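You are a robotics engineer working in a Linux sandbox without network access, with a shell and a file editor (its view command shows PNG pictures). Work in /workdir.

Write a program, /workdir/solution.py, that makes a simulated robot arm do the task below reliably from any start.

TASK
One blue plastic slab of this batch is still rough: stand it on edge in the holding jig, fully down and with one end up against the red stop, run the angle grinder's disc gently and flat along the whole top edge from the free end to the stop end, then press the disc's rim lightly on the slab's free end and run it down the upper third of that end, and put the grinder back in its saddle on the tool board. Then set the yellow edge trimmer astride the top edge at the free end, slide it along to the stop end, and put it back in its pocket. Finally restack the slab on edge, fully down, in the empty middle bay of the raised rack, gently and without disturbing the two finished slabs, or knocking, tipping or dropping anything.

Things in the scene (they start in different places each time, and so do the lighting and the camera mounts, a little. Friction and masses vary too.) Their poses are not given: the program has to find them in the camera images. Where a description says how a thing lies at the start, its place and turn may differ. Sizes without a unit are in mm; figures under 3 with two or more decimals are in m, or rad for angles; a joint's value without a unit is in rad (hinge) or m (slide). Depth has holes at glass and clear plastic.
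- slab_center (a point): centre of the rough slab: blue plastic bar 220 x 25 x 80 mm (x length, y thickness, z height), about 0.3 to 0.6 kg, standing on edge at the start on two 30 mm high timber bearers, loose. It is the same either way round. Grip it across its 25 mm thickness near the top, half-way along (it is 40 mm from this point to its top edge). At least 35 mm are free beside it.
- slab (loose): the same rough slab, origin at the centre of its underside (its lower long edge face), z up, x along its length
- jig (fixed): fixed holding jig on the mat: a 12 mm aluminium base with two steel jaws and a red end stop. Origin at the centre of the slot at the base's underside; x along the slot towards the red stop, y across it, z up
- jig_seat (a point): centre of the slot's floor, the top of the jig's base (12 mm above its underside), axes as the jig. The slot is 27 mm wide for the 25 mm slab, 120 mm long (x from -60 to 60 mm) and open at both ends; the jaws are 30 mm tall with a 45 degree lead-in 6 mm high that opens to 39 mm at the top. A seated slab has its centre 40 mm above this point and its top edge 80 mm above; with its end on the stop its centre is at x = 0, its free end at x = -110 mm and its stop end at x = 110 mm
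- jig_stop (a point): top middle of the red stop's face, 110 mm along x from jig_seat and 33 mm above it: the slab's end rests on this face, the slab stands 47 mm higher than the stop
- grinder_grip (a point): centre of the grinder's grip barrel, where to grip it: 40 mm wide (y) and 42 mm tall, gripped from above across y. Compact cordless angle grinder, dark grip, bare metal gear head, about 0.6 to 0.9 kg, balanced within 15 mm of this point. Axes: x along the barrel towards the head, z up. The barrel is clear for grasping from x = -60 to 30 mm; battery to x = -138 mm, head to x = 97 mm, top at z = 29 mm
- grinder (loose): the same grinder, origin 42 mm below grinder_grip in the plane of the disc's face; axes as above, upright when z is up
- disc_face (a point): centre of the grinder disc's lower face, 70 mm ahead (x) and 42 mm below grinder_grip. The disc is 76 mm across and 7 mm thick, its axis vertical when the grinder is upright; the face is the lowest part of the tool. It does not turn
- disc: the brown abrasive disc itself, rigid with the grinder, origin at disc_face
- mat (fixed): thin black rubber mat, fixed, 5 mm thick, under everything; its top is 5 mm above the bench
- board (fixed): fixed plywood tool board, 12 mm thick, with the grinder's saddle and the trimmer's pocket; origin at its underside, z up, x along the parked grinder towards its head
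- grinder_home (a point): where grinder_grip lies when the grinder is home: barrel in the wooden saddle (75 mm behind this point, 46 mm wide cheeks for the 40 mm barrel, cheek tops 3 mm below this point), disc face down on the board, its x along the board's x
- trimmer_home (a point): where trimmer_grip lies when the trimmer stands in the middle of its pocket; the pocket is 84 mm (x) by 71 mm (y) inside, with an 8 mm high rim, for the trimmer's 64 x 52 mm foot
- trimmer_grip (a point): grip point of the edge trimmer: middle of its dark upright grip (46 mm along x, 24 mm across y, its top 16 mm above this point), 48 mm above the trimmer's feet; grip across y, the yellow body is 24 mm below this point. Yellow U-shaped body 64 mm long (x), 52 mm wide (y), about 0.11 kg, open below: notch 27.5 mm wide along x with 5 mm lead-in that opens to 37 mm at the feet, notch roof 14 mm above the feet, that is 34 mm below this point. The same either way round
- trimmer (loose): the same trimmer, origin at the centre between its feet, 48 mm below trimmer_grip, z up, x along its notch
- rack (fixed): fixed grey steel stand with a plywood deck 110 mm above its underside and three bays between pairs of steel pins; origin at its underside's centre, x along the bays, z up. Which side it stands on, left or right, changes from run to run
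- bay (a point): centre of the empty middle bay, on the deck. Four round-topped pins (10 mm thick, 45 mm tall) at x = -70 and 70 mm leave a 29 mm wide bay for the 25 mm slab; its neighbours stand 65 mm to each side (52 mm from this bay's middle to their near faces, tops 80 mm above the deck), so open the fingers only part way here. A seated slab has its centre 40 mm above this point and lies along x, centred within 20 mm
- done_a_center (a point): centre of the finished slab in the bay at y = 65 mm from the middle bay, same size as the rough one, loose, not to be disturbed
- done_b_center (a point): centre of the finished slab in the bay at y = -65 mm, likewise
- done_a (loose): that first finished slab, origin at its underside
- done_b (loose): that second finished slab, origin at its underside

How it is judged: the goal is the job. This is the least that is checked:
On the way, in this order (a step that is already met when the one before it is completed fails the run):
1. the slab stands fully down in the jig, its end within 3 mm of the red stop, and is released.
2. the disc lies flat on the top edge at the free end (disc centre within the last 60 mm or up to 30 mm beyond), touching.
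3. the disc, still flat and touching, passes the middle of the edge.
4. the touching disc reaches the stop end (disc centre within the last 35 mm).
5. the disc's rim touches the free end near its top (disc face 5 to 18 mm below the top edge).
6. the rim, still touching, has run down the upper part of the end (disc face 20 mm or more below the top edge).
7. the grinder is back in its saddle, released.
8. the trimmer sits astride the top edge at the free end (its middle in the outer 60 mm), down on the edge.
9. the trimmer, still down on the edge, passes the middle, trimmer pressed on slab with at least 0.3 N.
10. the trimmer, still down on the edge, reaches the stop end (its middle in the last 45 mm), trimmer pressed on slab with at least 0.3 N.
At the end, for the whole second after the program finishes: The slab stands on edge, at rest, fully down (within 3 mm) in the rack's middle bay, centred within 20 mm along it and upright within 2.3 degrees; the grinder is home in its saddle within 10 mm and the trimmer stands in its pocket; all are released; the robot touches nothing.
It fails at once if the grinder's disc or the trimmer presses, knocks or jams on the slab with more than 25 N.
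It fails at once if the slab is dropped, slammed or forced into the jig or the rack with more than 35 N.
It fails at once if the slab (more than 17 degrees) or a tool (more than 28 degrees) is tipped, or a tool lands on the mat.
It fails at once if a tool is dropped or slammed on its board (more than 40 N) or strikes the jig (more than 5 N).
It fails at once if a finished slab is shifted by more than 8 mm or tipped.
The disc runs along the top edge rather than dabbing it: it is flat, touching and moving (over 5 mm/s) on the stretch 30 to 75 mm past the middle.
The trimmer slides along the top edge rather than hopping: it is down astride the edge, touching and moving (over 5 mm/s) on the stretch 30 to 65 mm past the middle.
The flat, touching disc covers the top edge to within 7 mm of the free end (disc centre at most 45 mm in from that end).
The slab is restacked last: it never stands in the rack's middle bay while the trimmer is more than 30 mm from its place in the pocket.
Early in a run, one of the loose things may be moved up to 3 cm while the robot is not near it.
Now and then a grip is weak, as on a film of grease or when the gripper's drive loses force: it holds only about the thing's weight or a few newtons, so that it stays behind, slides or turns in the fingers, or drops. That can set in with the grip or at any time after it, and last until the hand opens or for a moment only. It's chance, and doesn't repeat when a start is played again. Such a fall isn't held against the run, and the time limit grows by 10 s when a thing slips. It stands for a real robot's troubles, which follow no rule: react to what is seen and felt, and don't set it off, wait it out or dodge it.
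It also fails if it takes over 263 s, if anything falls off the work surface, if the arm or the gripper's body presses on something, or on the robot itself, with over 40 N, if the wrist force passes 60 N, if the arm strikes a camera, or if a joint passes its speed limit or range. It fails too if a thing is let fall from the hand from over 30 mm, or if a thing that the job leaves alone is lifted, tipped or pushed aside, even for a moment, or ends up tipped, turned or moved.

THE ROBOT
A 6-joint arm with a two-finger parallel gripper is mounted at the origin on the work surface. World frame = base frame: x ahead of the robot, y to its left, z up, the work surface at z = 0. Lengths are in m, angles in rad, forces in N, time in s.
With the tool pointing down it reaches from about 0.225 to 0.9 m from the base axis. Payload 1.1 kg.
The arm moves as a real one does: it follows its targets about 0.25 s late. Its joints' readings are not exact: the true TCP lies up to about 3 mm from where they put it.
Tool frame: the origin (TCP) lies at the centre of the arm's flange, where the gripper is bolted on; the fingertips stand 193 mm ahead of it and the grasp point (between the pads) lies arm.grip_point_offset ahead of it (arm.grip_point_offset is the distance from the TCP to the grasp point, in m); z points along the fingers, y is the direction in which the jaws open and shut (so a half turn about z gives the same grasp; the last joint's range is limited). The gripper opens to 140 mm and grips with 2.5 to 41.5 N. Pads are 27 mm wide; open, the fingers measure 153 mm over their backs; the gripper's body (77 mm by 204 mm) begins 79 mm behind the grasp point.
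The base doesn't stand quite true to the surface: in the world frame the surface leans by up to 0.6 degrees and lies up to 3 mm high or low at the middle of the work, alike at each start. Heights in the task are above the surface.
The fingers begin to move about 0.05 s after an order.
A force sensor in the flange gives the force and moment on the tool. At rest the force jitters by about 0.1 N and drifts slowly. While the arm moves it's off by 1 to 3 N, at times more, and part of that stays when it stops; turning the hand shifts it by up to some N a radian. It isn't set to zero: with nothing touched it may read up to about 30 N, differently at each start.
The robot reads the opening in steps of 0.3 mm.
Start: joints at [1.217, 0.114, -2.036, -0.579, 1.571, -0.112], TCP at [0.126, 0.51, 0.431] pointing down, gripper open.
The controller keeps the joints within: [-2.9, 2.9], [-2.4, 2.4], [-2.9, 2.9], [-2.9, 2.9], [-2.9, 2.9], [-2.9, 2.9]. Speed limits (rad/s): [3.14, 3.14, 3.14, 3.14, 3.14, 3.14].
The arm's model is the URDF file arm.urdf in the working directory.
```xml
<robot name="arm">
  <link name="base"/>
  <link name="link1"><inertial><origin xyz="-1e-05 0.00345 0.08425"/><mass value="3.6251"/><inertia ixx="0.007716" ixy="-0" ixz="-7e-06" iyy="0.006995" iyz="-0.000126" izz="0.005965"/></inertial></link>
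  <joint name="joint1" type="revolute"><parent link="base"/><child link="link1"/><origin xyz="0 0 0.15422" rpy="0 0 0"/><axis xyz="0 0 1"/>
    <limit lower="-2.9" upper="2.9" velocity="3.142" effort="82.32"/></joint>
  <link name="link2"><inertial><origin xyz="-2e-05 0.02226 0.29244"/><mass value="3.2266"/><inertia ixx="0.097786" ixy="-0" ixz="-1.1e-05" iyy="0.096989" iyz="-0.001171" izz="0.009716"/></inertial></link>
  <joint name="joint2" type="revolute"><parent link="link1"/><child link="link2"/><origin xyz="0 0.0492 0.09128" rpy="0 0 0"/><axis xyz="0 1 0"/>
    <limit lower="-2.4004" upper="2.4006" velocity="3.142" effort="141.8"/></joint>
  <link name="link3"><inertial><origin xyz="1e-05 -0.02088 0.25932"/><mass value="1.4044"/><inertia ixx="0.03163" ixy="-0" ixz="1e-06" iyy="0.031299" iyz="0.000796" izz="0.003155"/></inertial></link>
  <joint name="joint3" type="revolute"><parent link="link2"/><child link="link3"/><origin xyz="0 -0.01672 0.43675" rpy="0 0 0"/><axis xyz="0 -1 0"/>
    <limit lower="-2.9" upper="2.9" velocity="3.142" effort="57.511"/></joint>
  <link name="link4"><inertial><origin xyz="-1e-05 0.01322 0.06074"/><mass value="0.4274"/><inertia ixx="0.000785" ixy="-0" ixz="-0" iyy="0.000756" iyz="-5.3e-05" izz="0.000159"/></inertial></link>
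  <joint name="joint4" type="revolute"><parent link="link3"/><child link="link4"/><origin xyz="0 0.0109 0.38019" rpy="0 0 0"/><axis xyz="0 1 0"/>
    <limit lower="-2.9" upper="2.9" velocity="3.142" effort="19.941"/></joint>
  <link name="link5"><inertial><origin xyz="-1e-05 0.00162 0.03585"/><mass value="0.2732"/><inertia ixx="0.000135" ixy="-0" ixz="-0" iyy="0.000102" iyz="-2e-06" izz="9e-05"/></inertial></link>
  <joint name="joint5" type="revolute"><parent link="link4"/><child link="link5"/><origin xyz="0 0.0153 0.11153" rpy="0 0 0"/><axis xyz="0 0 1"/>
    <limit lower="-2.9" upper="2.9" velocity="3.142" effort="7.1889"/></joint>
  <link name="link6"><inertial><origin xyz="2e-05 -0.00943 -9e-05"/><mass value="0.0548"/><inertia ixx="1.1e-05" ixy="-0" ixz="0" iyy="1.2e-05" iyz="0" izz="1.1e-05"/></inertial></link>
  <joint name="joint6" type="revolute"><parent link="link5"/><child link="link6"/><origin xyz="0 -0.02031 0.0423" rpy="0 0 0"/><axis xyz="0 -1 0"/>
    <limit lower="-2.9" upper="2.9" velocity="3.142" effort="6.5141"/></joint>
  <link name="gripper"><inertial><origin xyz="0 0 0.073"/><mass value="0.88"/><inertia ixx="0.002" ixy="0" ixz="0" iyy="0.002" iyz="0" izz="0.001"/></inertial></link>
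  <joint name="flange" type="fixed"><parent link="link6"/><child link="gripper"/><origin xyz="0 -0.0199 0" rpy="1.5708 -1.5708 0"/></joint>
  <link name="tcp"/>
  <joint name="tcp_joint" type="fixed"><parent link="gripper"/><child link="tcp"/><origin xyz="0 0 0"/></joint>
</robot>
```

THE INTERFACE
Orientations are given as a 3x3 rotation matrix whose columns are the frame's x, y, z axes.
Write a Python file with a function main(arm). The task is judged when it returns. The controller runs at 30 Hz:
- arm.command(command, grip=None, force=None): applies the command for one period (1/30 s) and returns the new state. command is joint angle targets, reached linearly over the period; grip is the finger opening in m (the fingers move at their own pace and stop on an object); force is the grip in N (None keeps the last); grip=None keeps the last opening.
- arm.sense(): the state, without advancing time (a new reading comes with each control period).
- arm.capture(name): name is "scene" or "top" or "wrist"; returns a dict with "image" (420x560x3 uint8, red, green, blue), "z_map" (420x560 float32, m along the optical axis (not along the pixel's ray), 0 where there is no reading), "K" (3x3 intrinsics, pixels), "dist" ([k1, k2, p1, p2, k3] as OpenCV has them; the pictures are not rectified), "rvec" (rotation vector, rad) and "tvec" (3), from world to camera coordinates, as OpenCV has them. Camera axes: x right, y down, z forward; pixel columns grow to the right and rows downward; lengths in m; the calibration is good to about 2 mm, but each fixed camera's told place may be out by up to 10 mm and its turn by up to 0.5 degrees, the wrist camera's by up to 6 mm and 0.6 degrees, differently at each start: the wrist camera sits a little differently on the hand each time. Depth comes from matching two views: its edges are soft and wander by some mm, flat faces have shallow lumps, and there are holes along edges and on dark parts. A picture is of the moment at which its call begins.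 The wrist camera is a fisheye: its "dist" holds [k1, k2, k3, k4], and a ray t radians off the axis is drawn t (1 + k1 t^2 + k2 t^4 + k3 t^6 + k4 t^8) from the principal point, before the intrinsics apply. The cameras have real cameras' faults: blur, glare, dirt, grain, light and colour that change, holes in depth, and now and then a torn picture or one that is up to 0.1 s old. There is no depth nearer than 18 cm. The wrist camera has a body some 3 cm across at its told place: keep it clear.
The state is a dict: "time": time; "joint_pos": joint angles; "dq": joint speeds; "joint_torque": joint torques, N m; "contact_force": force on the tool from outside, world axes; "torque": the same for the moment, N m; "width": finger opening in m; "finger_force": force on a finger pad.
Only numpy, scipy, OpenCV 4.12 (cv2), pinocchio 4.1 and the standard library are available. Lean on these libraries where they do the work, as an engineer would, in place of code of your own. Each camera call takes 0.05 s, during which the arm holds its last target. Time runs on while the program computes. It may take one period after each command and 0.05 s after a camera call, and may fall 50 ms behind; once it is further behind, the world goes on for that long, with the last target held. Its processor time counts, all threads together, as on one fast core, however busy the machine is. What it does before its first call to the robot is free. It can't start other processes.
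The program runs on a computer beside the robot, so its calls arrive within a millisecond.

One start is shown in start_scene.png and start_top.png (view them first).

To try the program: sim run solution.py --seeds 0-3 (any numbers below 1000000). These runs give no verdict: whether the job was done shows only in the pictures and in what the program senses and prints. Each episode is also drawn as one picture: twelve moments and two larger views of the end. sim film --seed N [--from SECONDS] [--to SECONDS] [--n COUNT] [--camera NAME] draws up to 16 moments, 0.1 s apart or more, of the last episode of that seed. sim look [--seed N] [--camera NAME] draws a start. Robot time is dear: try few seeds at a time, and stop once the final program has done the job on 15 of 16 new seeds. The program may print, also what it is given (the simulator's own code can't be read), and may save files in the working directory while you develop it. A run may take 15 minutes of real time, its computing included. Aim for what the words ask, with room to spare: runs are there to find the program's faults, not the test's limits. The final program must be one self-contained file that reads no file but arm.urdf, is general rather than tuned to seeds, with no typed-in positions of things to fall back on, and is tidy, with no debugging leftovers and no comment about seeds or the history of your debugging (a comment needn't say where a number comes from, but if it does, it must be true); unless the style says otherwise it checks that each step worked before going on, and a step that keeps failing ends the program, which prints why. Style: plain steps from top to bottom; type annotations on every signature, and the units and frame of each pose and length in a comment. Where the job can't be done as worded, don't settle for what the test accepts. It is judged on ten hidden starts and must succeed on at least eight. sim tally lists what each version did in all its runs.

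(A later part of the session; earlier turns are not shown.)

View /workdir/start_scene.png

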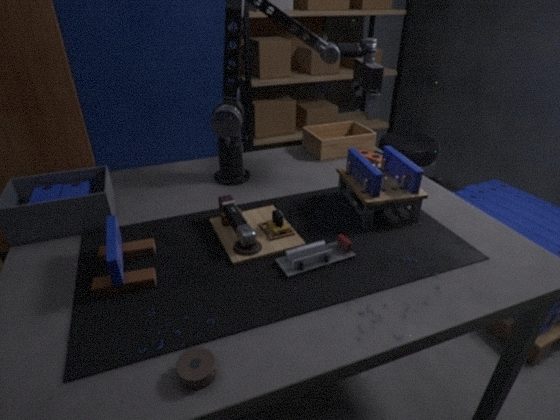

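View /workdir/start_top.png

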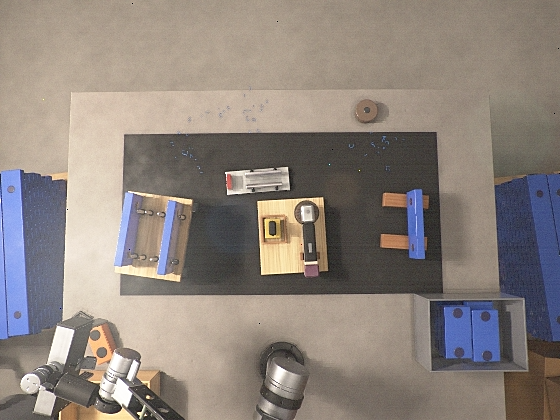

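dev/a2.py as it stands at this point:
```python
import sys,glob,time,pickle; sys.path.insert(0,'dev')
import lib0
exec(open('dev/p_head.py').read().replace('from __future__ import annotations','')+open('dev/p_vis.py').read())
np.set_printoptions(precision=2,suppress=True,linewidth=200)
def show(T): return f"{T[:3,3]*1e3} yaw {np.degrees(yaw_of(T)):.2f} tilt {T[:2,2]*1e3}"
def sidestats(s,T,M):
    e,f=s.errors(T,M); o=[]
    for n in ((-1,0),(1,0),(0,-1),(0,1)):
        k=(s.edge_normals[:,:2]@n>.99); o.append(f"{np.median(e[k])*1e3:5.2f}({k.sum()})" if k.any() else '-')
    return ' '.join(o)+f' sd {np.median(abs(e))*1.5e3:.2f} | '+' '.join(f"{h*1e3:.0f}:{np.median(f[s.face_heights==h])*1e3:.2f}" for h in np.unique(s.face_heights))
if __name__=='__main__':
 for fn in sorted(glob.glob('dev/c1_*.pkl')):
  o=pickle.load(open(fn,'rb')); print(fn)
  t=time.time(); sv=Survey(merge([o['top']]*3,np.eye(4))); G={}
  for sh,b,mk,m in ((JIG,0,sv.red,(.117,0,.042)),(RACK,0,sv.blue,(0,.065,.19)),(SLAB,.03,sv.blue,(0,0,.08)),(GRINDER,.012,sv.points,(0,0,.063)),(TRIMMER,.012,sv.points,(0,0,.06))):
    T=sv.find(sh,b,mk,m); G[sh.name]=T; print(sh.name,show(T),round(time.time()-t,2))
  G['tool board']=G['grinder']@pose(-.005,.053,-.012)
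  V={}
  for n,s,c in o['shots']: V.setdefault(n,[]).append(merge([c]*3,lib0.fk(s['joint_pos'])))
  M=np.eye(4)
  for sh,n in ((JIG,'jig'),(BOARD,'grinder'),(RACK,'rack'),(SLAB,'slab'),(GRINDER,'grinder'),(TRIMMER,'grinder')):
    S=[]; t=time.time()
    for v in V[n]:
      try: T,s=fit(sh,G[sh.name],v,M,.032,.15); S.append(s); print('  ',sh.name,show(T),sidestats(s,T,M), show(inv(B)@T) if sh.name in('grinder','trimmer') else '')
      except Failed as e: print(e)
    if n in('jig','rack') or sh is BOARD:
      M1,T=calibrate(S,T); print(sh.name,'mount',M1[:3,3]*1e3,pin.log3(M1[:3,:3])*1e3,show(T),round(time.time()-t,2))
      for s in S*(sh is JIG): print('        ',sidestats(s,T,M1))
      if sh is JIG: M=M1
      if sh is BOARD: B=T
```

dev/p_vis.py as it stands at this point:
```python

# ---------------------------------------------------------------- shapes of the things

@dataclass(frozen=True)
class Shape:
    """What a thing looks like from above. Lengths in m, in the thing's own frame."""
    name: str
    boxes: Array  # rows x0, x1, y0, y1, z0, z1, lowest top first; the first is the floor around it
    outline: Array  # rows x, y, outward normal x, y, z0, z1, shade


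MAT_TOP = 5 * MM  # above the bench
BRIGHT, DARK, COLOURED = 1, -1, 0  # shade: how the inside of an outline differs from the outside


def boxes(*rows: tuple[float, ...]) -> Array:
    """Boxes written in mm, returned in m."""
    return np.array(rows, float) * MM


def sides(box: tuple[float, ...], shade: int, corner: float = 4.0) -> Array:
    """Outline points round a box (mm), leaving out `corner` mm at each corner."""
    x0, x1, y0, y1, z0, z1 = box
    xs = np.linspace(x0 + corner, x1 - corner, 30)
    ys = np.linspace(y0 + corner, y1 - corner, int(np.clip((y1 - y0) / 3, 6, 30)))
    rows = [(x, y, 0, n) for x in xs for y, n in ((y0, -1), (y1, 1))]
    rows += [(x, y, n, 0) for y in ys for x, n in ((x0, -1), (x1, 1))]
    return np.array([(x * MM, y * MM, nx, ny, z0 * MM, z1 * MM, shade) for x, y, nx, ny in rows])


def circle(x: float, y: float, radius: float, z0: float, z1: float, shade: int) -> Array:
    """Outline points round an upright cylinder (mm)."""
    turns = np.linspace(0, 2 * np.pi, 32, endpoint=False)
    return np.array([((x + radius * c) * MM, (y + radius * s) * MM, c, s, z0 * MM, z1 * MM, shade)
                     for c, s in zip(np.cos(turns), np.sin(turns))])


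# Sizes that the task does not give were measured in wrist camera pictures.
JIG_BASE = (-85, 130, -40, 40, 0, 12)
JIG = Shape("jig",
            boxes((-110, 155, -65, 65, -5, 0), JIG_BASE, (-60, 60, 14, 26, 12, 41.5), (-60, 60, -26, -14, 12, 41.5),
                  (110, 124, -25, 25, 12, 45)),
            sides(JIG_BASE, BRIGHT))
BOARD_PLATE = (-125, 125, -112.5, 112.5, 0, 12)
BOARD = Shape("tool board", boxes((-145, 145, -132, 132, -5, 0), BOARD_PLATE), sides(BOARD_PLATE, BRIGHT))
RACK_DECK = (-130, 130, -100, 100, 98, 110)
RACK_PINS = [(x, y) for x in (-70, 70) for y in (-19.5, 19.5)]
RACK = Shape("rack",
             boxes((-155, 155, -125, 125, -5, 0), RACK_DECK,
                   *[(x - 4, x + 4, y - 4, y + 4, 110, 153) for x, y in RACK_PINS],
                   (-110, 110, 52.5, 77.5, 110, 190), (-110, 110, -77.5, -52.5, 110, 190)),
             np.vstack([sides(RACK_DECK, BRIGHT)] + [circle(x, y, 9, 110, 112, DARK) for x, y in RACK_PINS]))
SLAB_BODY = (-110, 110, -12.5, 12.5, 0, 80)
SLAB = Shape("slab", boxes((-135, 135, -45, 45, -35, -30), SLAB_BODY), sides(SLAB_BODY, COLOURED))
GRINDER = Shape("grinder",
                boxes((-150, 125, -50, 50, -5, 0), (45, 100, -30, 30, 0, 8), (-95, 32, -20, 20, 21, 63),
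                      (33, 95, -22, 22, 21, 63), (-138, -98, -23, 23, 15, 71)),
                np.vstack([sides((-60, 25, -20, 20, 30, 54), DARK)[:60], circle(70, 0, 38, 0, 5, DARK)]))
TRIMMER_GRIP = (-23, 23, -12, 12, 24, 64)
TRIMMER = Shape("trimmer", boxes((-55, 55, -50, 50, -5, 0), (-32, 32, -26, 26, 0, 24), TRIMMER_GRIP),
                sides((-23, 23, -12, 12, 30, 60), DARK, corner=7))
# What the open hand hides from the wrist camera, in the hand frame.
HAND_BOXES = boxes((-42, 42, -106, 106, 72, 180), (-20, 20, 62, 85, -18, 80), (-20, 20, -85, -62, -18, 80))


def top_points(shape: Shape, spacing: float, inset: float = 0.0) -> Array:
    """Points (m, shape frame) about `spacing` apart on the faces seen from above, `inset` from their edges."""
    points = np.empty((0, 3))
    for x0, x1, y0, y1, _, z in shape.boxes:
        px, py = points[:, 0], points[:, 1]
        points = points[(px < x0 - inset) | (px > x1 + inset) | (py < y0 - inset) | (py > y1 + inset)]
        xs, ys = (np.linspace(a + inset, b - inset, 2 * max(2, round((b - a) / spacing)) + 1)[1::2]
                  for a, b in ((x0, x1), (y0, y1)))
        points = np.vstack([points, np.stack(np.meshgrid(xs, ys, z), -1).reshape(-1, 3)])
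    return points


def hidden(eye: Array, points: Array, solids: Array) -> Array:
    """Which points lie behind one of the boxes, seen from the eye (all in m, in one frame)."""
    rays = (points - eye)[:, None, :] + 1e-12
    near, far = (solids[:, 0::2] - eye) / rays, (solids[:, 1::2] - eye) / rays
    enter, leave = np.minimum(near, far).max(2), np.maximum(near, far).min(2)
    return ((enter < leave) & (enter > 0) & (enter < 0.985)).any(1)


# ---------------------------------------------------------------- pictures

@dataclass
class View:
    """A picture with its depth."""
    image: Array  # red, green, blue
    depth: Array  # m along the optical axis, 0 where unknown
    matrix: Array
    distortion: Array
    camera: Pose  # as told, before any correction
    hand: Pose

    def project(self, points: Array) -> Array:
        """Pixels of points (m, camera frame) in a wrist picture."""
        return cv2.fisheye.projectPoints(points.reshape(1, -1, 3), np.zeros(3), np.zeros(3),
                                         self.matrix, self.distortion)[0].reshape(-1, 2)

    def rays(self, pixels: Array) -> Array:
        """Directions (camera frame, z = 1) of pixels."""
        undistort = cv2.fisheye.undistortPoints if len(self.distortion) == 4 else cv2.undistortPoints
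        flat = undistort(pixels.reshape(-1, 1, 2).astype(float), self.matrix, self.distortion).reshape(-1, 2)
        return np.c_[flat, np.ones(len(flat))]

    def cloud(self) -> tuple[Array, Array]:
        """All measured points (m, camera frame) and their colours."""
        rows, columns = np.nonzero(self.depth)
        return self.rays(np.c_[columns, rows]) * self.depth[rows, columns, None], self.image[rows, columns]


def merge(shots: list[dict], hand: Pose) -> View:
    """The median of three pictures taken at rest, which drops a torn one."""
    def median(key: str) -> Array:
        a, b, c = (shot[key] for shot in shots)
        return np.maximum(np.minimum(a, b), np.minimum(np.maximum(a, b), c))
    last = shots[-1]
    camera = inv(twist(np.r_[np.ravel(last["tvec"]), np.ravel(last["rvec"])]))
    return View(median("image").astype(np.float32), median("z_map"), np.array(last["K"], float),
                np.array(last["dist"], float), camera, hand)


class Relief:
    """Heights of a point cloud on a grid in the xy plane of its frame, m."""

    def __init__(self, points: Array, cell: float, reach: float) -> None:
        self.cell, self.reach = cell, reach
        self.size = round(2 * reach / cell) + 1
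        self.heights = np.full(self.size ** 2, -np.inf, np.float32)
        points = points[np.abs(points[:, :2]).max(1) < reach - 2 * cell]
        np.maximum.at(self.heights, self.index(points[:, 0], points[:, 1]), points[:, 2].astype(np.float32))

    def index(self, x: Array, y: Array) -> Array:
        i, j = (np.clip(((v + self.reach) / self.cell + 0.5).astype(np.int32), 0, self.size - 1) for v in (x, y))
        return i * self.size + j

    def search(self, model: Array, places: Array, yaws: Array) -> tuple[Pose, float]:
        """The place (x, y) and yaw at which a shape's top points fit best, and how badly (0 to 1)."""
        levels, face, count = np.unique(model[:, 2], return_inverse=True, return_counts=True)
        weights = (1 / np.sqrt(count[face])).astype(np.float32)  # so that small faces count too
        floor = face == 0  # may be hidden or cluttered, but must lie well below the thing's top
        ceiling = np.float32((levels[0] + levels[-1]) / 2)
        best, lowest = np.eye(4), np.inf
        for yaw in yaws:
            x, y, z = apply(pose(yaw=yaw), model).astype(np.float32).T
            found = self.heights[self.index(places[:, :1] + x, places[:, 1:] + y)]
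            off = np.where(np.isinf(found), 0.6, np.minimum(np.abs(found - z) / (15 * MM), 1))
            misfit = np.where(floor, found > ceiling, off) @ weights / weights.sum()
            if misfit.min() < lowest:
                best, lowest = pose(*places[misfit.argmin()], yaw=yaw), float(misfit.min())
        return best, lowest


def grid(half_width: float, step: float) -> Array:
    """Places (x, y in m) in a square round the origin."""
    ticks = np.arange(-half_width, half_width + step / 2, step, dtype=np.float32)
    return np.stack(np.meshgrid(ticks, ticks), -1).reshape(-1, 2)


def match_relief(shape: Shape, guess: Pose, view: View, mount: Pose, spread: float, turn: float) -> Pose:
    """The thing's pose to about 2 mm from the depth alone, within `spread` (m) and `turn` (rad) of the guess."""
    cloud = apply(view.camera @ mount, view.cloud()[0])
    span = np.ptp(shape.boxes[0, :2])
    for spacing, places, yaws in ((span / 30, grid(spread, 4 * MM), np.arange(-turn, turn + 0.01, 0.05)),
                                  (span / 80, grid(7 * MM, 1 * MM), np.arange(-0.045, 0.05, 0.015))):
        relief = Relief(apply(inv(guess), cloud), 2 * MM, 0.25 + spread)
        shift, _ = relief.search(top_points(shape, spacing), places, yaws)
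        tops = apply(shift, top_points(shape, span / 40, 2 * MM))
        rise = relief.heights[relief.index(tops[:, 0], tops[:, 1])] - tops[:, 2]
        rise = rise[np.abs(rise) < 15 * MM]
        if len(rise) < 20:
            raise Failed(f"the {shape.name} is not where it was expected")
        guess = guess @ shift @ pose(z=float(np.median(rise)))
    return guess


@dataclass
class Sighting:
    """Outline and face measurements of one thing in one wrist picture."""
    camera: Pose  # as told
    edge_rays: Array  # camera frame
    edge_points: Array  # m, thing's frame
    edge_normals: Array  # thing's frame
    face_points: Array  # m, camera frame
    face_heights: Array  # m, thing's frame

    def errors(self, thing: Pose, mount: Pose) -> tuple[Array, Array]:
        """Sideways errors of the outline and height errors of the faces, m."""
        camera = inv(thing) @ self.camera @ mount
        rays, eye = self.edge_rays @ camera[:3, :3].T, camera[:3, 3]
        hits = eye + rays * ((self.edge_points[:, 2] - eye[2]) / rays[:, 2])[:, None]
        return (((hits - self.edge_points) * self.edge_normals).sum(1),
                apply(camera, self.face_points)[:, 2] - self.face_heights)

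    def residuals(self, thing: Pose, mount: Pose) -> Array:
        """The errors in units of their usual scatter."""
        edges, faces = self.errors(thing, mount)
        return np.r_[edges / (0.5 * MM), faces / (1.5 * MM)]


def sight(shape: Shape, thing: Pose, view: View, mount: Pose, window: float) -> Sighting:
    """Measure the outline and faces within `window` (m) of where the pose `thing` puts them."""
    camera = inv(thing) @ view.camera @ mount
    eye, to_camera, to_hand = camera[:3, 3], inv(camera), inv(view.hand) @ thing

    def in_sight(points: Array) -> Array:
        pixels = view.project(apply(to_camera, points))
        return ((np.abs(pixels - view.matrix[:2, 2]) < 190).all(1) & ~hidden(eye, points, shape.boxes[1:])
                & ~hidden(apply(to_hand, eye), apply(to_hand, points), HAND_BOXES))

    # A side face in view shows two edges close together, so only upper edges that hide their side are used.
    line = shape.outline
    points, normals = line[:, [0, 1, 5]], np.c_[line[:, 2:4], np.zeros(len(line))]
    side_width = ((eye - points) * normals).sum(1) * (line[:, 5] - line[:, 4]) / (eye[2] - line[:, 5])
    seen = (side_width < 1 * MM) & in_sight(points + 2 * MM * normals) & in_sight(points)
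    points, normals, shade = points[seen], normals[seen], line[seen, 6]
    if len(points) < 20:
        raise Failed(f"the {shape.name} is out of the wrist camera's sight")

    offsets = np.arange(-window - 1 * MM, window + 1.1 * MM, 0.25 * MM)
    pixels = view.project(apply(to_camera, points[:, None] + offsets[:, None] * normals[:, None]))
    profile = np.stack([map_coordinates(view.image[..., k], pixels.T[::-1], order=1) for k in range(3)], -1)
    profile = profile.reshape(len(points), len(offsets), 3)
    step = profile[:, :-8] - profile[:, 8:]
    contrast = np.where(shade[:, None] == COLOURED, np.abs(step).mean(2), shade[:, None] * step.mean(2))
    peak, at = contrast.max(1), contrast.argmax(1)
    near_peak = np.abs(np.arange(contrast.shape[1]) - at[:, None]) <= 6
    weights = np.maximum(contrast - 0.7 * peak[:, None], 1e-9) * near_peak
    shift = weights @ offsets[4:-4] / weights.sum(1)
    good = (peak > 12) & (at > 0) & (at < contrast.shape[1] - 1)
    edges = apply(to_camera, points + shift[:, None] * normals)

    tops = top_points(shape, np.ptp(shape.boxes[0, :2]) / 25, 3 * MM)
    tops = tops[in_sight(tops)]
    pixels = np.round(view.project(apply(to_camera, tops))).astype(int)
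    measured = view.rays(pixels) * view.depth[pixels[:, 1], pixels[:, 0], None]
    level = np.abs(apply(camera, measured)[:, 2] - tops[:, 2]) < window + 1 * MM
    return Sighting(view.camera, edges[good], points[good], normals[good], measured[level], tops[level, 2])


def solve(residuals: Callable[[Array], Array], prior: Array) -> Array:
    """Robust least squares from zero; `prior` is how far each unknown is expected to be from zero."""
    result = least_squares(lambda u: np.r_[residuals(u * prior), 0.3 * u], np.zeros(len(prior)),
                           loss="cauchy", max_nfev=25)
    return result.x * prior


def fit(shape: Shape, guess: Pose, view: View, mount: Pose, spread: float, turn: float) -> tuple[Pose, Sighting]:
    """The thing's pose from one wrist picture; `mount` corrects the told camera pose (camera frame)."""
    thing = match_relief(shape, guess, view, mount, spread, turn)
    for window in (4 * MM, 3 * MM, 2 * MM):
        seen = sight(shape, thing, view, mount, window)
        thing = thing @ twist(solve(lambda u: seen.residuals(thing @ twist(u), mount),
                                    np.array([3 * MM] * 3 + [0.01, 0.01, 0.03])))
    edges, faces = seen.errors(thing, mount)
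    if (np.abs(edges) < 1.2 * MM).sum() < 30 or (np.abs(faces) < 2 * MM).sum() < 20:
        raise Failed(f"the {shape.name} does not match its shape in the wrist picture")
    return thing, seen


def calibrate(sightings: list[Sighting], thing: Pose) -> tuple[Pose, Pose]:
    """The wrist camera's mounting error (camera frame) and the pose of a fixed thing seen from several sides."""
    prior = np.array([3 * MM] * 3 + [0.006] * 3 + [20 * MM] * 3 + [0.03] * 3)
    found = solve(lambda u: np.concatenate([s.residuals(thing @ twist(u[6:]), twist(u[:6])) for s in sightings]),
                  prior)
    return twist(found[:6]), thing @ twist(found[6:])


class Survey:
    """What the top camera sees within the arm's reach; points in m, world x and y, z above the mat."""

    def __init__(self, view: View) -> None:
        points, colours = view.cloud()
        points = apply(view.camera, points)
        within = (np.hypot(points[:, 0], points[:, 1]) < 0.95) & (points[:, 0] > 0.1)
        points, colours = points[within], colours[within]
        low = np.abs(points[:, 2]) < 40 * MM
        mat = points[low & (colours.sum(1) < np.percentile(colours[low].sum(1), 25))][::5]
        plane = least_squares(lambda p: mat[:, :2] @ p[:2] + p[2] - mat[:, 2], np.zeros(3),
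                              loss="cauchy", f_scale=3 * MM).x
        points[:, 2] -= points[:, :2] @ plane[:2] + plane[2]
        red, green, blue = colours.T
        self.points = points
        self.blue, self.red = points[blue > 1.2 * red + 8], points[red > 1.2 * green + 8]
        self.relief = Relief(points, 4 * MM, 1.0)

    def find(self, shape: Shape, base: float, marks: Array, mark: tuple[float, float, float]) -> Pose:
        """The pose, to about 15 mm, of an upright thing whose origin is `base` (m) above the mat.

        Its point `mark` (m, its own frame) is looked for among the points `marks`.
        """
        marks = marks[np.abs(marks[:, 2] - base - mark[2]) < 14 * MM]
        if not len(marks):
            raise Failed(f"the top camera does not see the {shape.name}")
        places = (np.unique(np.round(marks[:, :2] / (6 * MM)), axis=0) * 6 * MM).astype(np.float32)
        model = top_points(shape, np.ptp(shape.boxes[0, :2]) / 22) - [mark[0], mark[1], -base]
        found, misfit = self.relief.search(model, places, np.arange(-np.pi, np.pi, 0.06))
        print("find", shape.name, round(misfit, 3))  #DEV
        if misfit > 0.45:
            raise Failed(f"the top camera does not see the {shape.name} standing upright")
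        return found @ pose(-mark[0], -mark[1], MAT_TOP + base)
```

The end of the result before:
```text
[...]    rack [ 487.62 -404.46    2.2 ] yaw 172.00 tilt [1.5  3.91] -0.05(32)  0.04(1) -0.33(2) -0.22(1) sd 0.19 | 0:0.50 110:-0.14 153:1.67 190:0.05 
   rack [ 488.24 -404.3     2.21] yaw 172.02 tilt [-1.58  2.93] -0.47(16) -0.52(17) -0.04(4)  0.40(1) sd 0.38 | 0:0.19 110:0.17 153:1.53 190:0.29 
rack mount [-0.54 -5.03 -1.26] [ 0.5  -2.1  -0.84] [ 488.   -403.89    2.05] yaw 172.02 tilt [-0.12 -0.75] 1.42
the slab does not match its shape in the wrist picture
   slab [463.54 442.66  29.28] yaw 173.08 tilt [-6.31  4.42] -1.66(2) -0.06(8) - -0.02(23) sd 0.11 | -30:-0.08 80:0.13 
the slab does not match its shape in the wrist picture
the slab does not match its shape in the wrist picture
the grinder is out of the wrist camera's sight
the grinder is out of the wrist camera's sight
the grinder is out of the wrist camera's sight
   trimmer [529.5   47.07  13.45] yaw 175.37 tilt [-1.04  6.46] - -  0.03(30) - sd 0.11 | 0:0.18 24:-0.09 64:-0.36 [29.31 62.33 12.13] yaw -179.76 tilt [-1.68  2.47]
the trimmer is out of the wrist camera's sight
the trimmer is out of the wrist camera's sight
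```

```bash
cd /workdir; cat > dev/p_rob.py <<'E'


# ---------------------------------------------------------------- the robot
# The hand frame has its origin at the grasp point, z up when the fingers point down,
# y along the jaws' travel and x towards the wrist camera.

PERIOD = 1 / 30  # s
OPEN = 0.14  # m
FIRM, LIGHT = 41.5, 5.0  # N, grip forces
TRAVEL_HEIGHT = 0.24  # m, world z of the grasp point at which the empty hand clears everything
X, Y, Z = np.eye(3)


class Slipped(Failed):
    """The thing in the hand has moved in the fingers or is gone."""


class Robot:
    """Moves the hand and reads its senses."""

    def __init__(self, arm: Any) -> None:
        self.arm = arm
        self.model = pin.buildModelFromUrdf("arm.urdf")
        self.data = self.model.createData()
        self.tcp = self.model.getFrameId("tcp")
        self.hand_in_tcp = pose(z=arm.grip_point_offset) @ np.diag([1.0, -1.0, -1.0, 1.0])
        self.state = arm.sense()
        self.joints = np.array(self.state["joint_pos"], float)  # rad, last command
        self.target = self.hand()  # last commanded hand pose
        self.opening, self.grip = OPEN, FIRM  # m, N
        self.held_width: float | None = None  # m, the opening while a thing is held
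        self.zero = np.zeros(6)  # N and N m, world axes
        self.readings = [self.wrench()]

    def hand(self) -> Pose:
        """Where the joints' readings put the hand."""
        pin.framesForwardKinematics(self.model, self.data, np.array(self.state["joint_pos"], float))
        return self.data.oMf[self.tcp].homogeneous @ self.hand_in_tcp

    def wrench(self) -> Array:
        return np.r_[self.state["contact_force"], self.state["torque"]]

    def load(self, periods: int = 2) -> Array:
        """Force (N) and moment about the flange (N m) since the last tare, world axes, averaged."""
        return np.mean(self.readings[-periods:], 0) - self.zero

    def step(self, target: Pose) -> None:
        """Command a hand pose for one period."""
        goal, joints = pin.SE3(target @ inv(self.hand_in_tcp)), self.joints.copy()
        for _ in range(10):
            pin.framesForwardKinematics(self.model, self.data, joints)
            error = pin.log6(self.data.oMf[self.tcp].actInv(goal)).vector
            if np.linalg.norm(error) < 1e-6:
                break
            joints += np.linalg.solve(pin.computeFrameJacobian(self.model, self.data, joints, self.tcp), error)
        if (np.abs(joints - self.joints).max() > 2.9 * PERIOD
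                or (np.abs(joints) > self.model.upperPositionLimit - 0.02).any()):
            raise Failed("the arm cannot reach the pose")
        self.joints, self.target = joints, target
        self.state = self.arm.command(joints, grip=self.opening, force=self.grip)
        self.readings = self.readings[-29:] + [self.wrench()]
        if self.held_width is not None and self.state["width"] < self.held_width - 4 * MM:
            self.held_width = None
            raise Slipped("it fell out of the fingers")

    def wait(self, seconds: float) -> None:
        for _ in range(round(seconds / PERIOD)):
            self.step(self.target)

    def settle(self) -> None:
        """Wait until the arm has caught up with its target."""
        self.wait(0.15)
        for _ in range(45):
            before = self.hand()
            self.step(self.target)
            if np.abs(self.hand() - before)[:3].max() < 1.5e-4 and np.abs(self.hand() - before)[:3, 3].max() < 5e-5:
                return

    def tare(self) -> None:
        self.settle()
        self.wait(0.2)
        self.zero = np.mean(self.readings[-7:], 0)

    def move(self, goal: Pose, speed: float = 0.3) -> None:
        """Move in a straight line at a mean `speed` (m/s), turning the way that keeps the wrist in range."""
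        start = self.target
        turns = [heading(frame) for frame in (start, goal)]
        leans = [pin.log3((frame @ pose(yaw=-turn))[:3, :3]) for frame, turn in zip((start, goal), turns)]
        distance = np.linalg.norm(goal[:3, 3] - start[:3, 3])
        seconds = max(0.2, distance / speed, np.sqrt(distance / speed), abs(turns[1] - turns[0]) / 1.2)
        count = int(np.ceil(seconds / PERIOD))
        for k in range(1, count + 1):
            s = (1 - np.cos(np.pi * k / count)) / 2
            self.step(twist(np.r_[(1 - s) * start[:3, 3] + s * goal[:3, 3], (1 - s) * leans[0] + s * leans[1]])
                      @ pose(yaw=(1 - s) * turns[0] + s * turns[1]))

    def travel(self, goal: Pose, height: float = TRAVEL_HEIGHT, speed: float = 0.3) -> None:
        """Rise to `height` (m, world z), cross over and come down on the goal."""
        if self.target[2, 3] < height - 2 * MM:
            self.move(at_height(self.target, height), speed)
        self.move(at_height(goal, max(height, goal[2, 3])), speed)
        if goal[2, 3] < height:
            self.move(goal, speed)

    def set_fingers(self, opening: float, grip: float) -> None:
        """Order an opening (m) and a grip force (N), and wait until the fingers stand still."""
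        self.opening, self.grip, self.held_width = opening, grip, None
        self.wait(0.15)
        widths = []
        while len(widths) < 5 or (np.ptp(widths[-5:]) > 0.35 * MM and len(widths) < 120):
            self.step(self.target)
            widths.append(self.state["width"])

    def look(self, camera: str) -> View:
        self.settle()
        return merge([self.arm.capture(camera) for _ in range(3)], self.hand())

    def touch(self, direction: Array, distance: float, force: float, speed: float = 5 * MM) -> bool:
        """Advance along a world direction until it resists with `force` (N); False if not within `distance` (m)."""
        for _ in range(int(distance / speed / PERIOD)):
            self.step(pose(*(direction * speed * PERIOD)) @ self.target)
            if -self.load()[:3] @ direction > force:
                ahead = (self.target - self.hand())[:3, 3] @ direction
                self.step(pose(*(-direction * ahead)) @ self.target)
                return True
        return False

    def press(self, direction: Array, force: float, path: Array, seconds: float) -> Array:
        """Press along a world direction with `force` (N) while sliding by `path` (m, world); returns the forces."""
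        count, felt = round(seconds / PERIOD), []
        ramp = np.minimum(np.minimum(np.arange(1, count + 1), np.arange(count, 0, -1)), 12)
        for share in ramp / ramp.sum():
            felt.append(-self.load()[:3] @ direction)
            advance = np.clip(0.3 * MM * (force - felt[-1]), -5 * MM, 2 * MM) * PERIOD
            self.step(pose(*(path * share + direction * advance)) @ self.target)
        return np.array(felt)


def heading(frame: Pose) -> float:
    """The frame's yaw (rad), within half a turn of the direction in which it lies from the base."""
    bearing = float(np.arctan2(frame[1, 3], frame[0, 3]))
    return bearing + wrap(yaw_of(frame) - bearing)


def at_height(frame: Pose, height: float) -> Pose:
    return pose(z=height - frame[2, 3]) @ frame


def aligned(frame: Pose, yaw: float) -> Pose:
    """The frame or its half turn about z, whichever heads nearer to `yaw` (rad)."""
    return frame if abs(wrap(yaw_of(frame) - yaw)) <= np.pi / 2 else frame @ pose(yaw=np.pi)


def outward(frame: Pose) -> Pose:
    """The frame or its half turn, whichever heads away from the base."""
    return aligned(frame, float(np.arctan2(frame[1, 3], frame[0, 3])))


def resting(thing: Pose, support: Pose) -> Pose:
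    """The thing's place and heading, with the lean of its support."""
    local = inv(support) @ thing
    return support @ pose(*local[:3, 3], yaw=yaw_of(local))
E
cat > dev/p_job.py <<'E'


# ---------------------------------------------------------------- the job

GRINDER_HOME = pose(8 * MM, -52 * MM, 12 * MM)  # board frame
TRIMMER_HOME = pose(28 * MM, 62 * MM, 12 * MM)  # board frame
SEAT = pose(z=12 * MM)  # jig frame
BAY = pose(z=110 * MM)  # rack frame
SLAB_GRIP = pose(z=58 * MM)
GRINDER_GRIP = pose(z=42 * MM)
TRIMMER_HOLD = pose(z=48 * MM)
CAMERA_IN_HAND = np.array([80, 23, 162]) * MM


def log(robot, *a):
    print(f"[{robot.arm.sense()['time']:.1f}]", *a)
def show(T): return f"{np.round(T[:3,3]*1e3,1)} yaw {np.degrees(yaw_of(T)):.2f} tilt {np.round(T[:2,2]*1e3,1)}"


def viewpoint(thing: Pose, along: float, height: float) -> Pose:
    """The hand pose at world z `height` (m) that puts the camera `along` (m) the thing's centre line."""
    level = pose(*thing[:3, 3], yaw=yaw_of(thing))
    return at_height(level @ pose(along - CAMERA_IN_HAND[0], -CAMERA_IN_HAND[1]), height)


def locate(robot, mount, shape, guess, along, height, cross=TRAVEL_HEIGHT):
    robot.opening = OPEN
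    robot.travel(viewpoint(guess, along, height), cross)
    view = robot.look("wrist")
    rough = match_relief(shape, guess, view, mount, 44 * MM, 0.25)
    if abs((inv(rough) @ view.camera @ mount)[1, 3]) > 8 * MM or abs((inv(rough) @ guess)[0, 3]) > 20 * MM:
        robot.move(viewpoint(rough, along, height))
        view = robot.look("wrist")
    thing, seen = fit(shape, rough, view, mount)
    log(robot, shape.name, show(thing), sidestats(seen, thing, mount))
    return thing


def sidestats(s,T,M):
    e,f=s.errors(T,M); o=[]
    for n in ((-1,0),(1,0),(0,-1),(0,1)):
        k=(s.edge_normals[:,:2]@n>.99); o.append(f"{np.median(e[k])*1e3:5.2f}({k.sum()})" if k.any() else '-')
    return ' '.join(o)+f' sd {np.median(abs(e))*1.5e3:.2f} | '+' '.join(f"{h*1e3:.0f}:{np.median(f[s.face_heights==h])*1e3:.2f}" for h in np.unique(s.face_heights))


def pick(robot, grasp, width, lift):
    robot.opening = width + 24 * MM
    robot.move(grasp @ pose(z=45 * MM), 0.2)
    robot.set_fingers(width + 24 * MM, FIRM)
    robot.move(grasp, 0.08)
    robot.tare()
    log(robot, "close")
    robot.set_fingers(0.0, LIGHT)
    log(robot, "light", robot.state["width"], robot.load(5).round(2))
    robot.set_fingers(0.0, FIRM)
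    log(robot, "firm", robot.state["width"], robot.load(5).round(2), robot.state["finger_force"])
    robot.held_width = robot.state["width"]
    robot.move(grasp @ pose(z=lift), 0.04)
    robot.settle(); robot.wait(0.2)
    log(robot, "lifted", robot.load(7).round(3))
    robot.look("wrist")
    return -robot.load(7)[2]


def release(robot, width):
    robot.set_fingers(width + 20 * MM, FIRM)
    robot.move(robot.target @ pose(z=45 * MM), 0.1)


def main(arm: Any) -> None:
    robot = Robot(arm)
    survey = Survey(robot.look("top"))
    jig = survey.find(JIG, 0.0, survey.red, (117 * MM, 0, 42 * MM))
    rack = outward(survey.find(RACK, 0.0, survey.blue, (0, 65 * MM, 190 * MM)))
    slab = outward(survey.find(SLAB, 30 * MM, survey.blue, (0, 0, 80 * MM)))
    grinder = survey.find(GRINDER, 12 * MM, survey.points, (0, 0, 63 * MM))

    sightings, mount = [], np.eye(4)
    for k, (turn, along) in enumerate(((0, -10 * MM), (0, 90 * MM), (np.pi, -20 * MM))):
        robot.travel(viewpoint(jig @ pose(yaw=turn), along, 0.14), 0.14 if k else TRAVEL_HEIGHT)
        view = robot.look("wrist")
        seen_at, seen = fit(JIG, match_relief(JIG, jig, view, mount, 28 * MM, 0.1), view, mount)
        sightings.append(seen)
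    mount, jig = calibrate(sightings, seen_at)
    log(robot, "mount", (mount[:3, 3] * 1e3).round(2), (pin.log3(mount[:3, :3]) * 1e3).round(2), show(jig))
    for s in sightings: print("    ", sidestats(s, jig, mount))
    board = locate(robot, mount, BOARD, grinder @ inv(GRINDER_HOME), 20 * MM, 0.15, 0.15)

    slab = locate(robot, mount, SLAB, slab, 15 * MM, 0.16)
    weight = pick(robot, slab @ SLAB_GRIP, 25 * MM, 15 * MM)
    seat = aligned(jig @ SEAT @ pose(-5 * MM), yaw_of(robot.target)) @ SLAB_GRIP
    robot.travel(seat @ pose(z=45 * MM), 0.19, 0.2)
    robot.tare(); log(robot, "above jig")
    robot.move(seat @ pose(z=4 * MM), 0.015)
    robot.tare()
    print(robot.touch(-jig[:3, 2], 10 * MM, 2.0, 3 * MM)); log(robot, "down", show(inv(seat) @ robot.hand()))
    robot.wait(0.7)
    robot.move(robot.target @ pose(z=1 * MM))
    robot.tare()
    print(robot.touch(jig[:3, 0], 12 * MM, 2.0, 3 * MM)); log(robot, "stop", show(inv(seat) @ robot.hand()))
    robot.press(jig[:3, 0], 1.0, np.zeros(3), 0.7)
    robot.press(-jig[:3, 2], weight, np.zeros(3), 1.5)
    release(robot, 25 * MM)
    seated = replace(SLAB, boxes=boxes((-70, 125, -38, 38, -5, 0), SLAB_BODY))
    slab = locate(robot, mount, seated, aligned(jig @ SEAT, yaw_of(robot.target)), 15 * MM, 0.15, 0.15)
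    slab = aligned(resting(slab, jig), yaw_of(jig))
    log(robot, "in jig", show(inv(jig @ SEAT) @ slab))

    grinder = locate(robot, mount, GRINDER, board @ GRINDER_HOME, 40 * MM, 0.14, 0.14)
    log(robot, "on board", show(inv(board) @ grinder))
    grinder = resting(grinder, board)
    weight = pick(robot, grinder @ GRINDER_GRIP, 40 * MM, 10 * MM)
    def disc(x, z): return slab @ pose(x, 0, 80 * MM + z, -np.pi / 2) @ pose(-70 * MM) @ GRINDER_GRIP
    robot.travel(disc(-100 * MM, 4 * MM), 0.18, 0.15)
    robot.tare()
    print(robot.touch(-slab[:3, 2], 12 * MM, 1.5, 3 * MM)); log(robot, "disc down", show(inv(disc(-100 * MM, 0)) @ robot.hand()))
    robot.press(-slab[:3, 2], 3.0, np.zeros(3), 1.0)
    felt = robot.press(-slab[:3, 2], 3.0, slab[:3, 0] * 205 * MM, 8.0)
    log(robot, "pass", felt.min(), felt.mean(), felt.max(), show(inv(disc(105 * MM, 0)) @ robot.hand()))
    robot.travel(disc(-153 * MM, -7 * MM), robot.target[2, 3] + 15 * MM, 0.15)
    robot.tare()
    print(robot.touch(slab[:3, 0], 12 * MM, 1.5, 3 * MM)); log(robot, "rim", show(inv(disc(-148 * MM, -7 * MM)) @ robot.hand()))
    robot.press(slab[:3, 0], 2.5, np.zeros(3), 1.0)
    felt = robot.press(slab[:3, 0], 2.5, -slab[:3, 2] * 22 * MM, 3.0)
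    log(robot, "end", felt.min(), felt.mean(), felt.max())
    robot.move(pose(*(-slab[:3, 0] * 10 * MM)) @ robot.target, 0.05)
    home = grinder @ GRINDER_GRIP
    robot.travel(home @ pose(z=30 * MM), 0.18, 0.15)
    robot.tare()
    robot.move(home @ pose(z=3 * MM), 0.02)
    robot.tare()
    print(robot.touch(-board[:3, 2], 10 * MM, 2.0, 3 * MM)); log(robot, "home", show(inv(home) @ robot.hand()))
    robot.press(-board[:3, 2], weight, np.zeros(3), 1.0)
    release(robot, 40 * MM)
    grinder = locate(robot, mount, GRINDER, board @ GRINDER_HOME, 40 * MM, 0.14, 0.14)
    log(robot, "on board", show(inv(board) @ grinder))

    trimmer = locate(robot, mount, TRIMMER, board @ TRIMMER_HOME, 10 * MM, 0.135, 0.135)
    log(robot, "on board", show(inv(board) @ trimmer))
    trimmer = resting(trimmer, board)
    weight = pick(robot, trimmer @ TRIMMER_HOLD, 24 * MM, 12 * MM)
    def astride(x, z): return slab @ pose(x, 0, 66 * MM + z) @ TRIMMER_HOLD
    robot.travel(astride(-85 * MM, 20 * MM), 0.17, 0.2)
    robot.tare()
    robot.move(astride(-85 * MM, 3 * MM), 0.015)
    robot.tare()
    print(robot.touch(-slab[:3, 2], 12 * MM, 1.5, 3 * MM)); log(robot, "trimmer down", show(inv(astride(-85 * MM, 0)) @ robot.hand()))
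    robot.press(-slab[:3, 2], 3.0, np.zeros(3), 1.0)
    felt = robot.press(-slab[:3, 2], 3.0, slab[:3, 0] * 170 * MM, 7.0)
    log(robot, "pass", felt.min(), felt.mean(), felt.max(), show(inv(astride(85 * MM, 0)) @ robot.hand()))
    robot.move(robot.target @ pose(z=22 * MM), 0.04)
    home = board @ TRIMMER_HOME @ TRIMMER_HOLD
    robot.travel(home @ pose(z=3 * MM), 0.17, 0.2)
    robot.tare()
    print(robot.touch(-board[:3, 2], 10 * MM, 1.5, 3 * MM)); log(robot, "home", show(inv(home) @ robot.hand()))
    release(robot, 24 * MM)
    trimmer = locate(robot, mount, TRIMMER, board @ TRIMMER_HOME, 10 * MM, 0.135, 0.135)
    log(robot, "on board", show(inv(board) @ trimmer))

    rack = locate(robot, mount, RACK, rack, 15 * MM, 0.245)
    slab = resting(locate(robot, mount, seated, aligned(slab, yaw_of(rack)), 15 * MM, 0.15), jig)
    weight = pick(robot, slab @ pose(*(inv(slab) @ jig @ SEAT @ pose(-1 * MM))[:1, 3] * 0) @ SLAB_GRIP, 25 * MM, 40 * MM)
    bay = rack @ BAY @ SLAB_GRIP
    robot.travel(bay @ pose(z=52 * MM), 0.28, 0.2)
    robot.tare()
    robot.move(bay @ pose(z=4 * MM), 0.015)
    robot.tare()
    print(robot.touch(-rack[:3, 2], 10 * MM, 2.0, 3 * MM)); log(robot, "bay", show(inv(bay) @ robot.hand()))
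    robot.press(-rack[:3, 2], weight, np.zeros(3), 1.0)
    release(robot, 25 * MM)
    robot.move(at_height(robot.target, 0.25))
    stacked = replace(SLAB, boxes=boxes((-125, 125, -45, 45, -5, 0), SLAB_BODY))
    slab = locate(robot, mount, stacked, rack @ BAY, 15 * MM, 0.25)
    log(robot, "in bay", show(inv(rack @ BAY) @ slab))
E
python - <<'E'
s=open('dev/p_vis.py').read()
s=s.replace('''def fit(shape: Shape, guess: Pose, view: View, mount: Pose, spread: float, turn: float) -> tuple[Pose, Sighting]:
    """The thing's pose from one wrist picture; `mount` corrects the told camera pose (camera frame)."""
    thing = match_relief(shape, guess, view, mount, spread, turn)
''','''def fit(shape: Shape, thing: Pose, view: View, mount: Pose) -> tuple[Pose, Sighting]:
    """Refine a thing's pose in one wrist picture; `mount` corrects the told camera pose (camera frame)."""
''')
open('dev/p_vis.py','w').write(s)
E
cat > dev/wrap.py <<'E'


_main = main
def main(arm):
    import pickle, traceback, hashlib
    class P:
        grip_point_offset = arm.grip_point_offset
        L = []; C = []
        def sense(s): return arm.sense()
        def command(s, q, grip=None, force=None):
            st = arm.command(q, grip=grip, force=force); s.L.append((np.array(q), grip, force, st)); return st
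        def capture(s, n):
            c = arm.capture(n); s.C.append((n, arm.sense(), c)); return c
    p = P()
    try: _main(p)
    except Exception: traceback.print_exc(file=__import__('sys').stdout)
    f = p.L[0][3]['contact_force']; key = f"{abs(f[0])*100:.0f}_{abs(f[1])*100:.0f}"
    pickle.dump(dict(L=p.L, C=p.C), open(f'dev/log_{key}.pkl', 'wb')); print('log', key)
E
cat > dev/build.sh <<'E'
cd /workdir; cat dev/p_head.py dev/p_vis.py dev/p_rob.py dev/p_job.py dev/wrap.py > dev/t.py
E
sh dev/build.sh; sim run dev/t.py --seeds 0
```

```text
seed 0: stopped at 30.41 s: the force at the wrist passed 60 N (30.41 s, 1.58 s of it while the program computed)
  peaks (forces smoothed over 0.04 s; joint_speed as a share of its limit): {'wrist_N': 60.02, 'joint_speed': 0.61}
  printed:
    find jig 0.239
    find rack 0.309
    find slab 0.179
    find grinder 0.219
    [11.1] mount [-3.3  -3.83 -1.1 ] [ 0.94 10.57  4.47] [672.3 -71.7   4.9] yaw 91.95 tilt [0.9 2.1]
          0.47(26)  0.57(6)  0.14(30)  0.10(30) sd 0.35 | 0:-0.06 12:0.06 42:0.23 45:-0.12
         -  0.27(22)  0.02(22)  0.01(21) sd 0.23 | 0:-0.08 12:-0.08 42:0.01 45:0.14
          0.04(26)  0.81(7) -0.08(30) -0.04(30) sd 0.23 | 0:-0.32 12:-0.11 42:-0.12 45:-0.27
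    [14.0] tool board [421.1 110.1   3.4] yaw 2.12 tilt [2.1 4.2] -  0.02(30) -0.24(28) -0.44(25) sd 0.42 | 0:-0.07 12:0.25
    [17.2] slab [431.9 391.5  31.8] yaw -4.68 tilt [-0.9 12.1] - -  0.04(25) -0.02(23) sd 0.19 | -30:0.09 80:-0.05
    [19.8] close
    [20.1] light 0.024960000000000003 [-0.36  0.11 -0.04  0.05  0.01 -0.01]
    [20.4] firm 0.024960000000000003 [-0.36 -0.01  0.45  0.02  0.04  0.01] 41.48943364620209
    [21.8] lifted [-1.550e-01  9.900e-02 -5.607e+00 -5.000e-03 -6.300e-02  2.000e-03]
    [27.1] above jig
seed 0 drawn, picture: /workdir/pics/film_5_0.png
1 run
```

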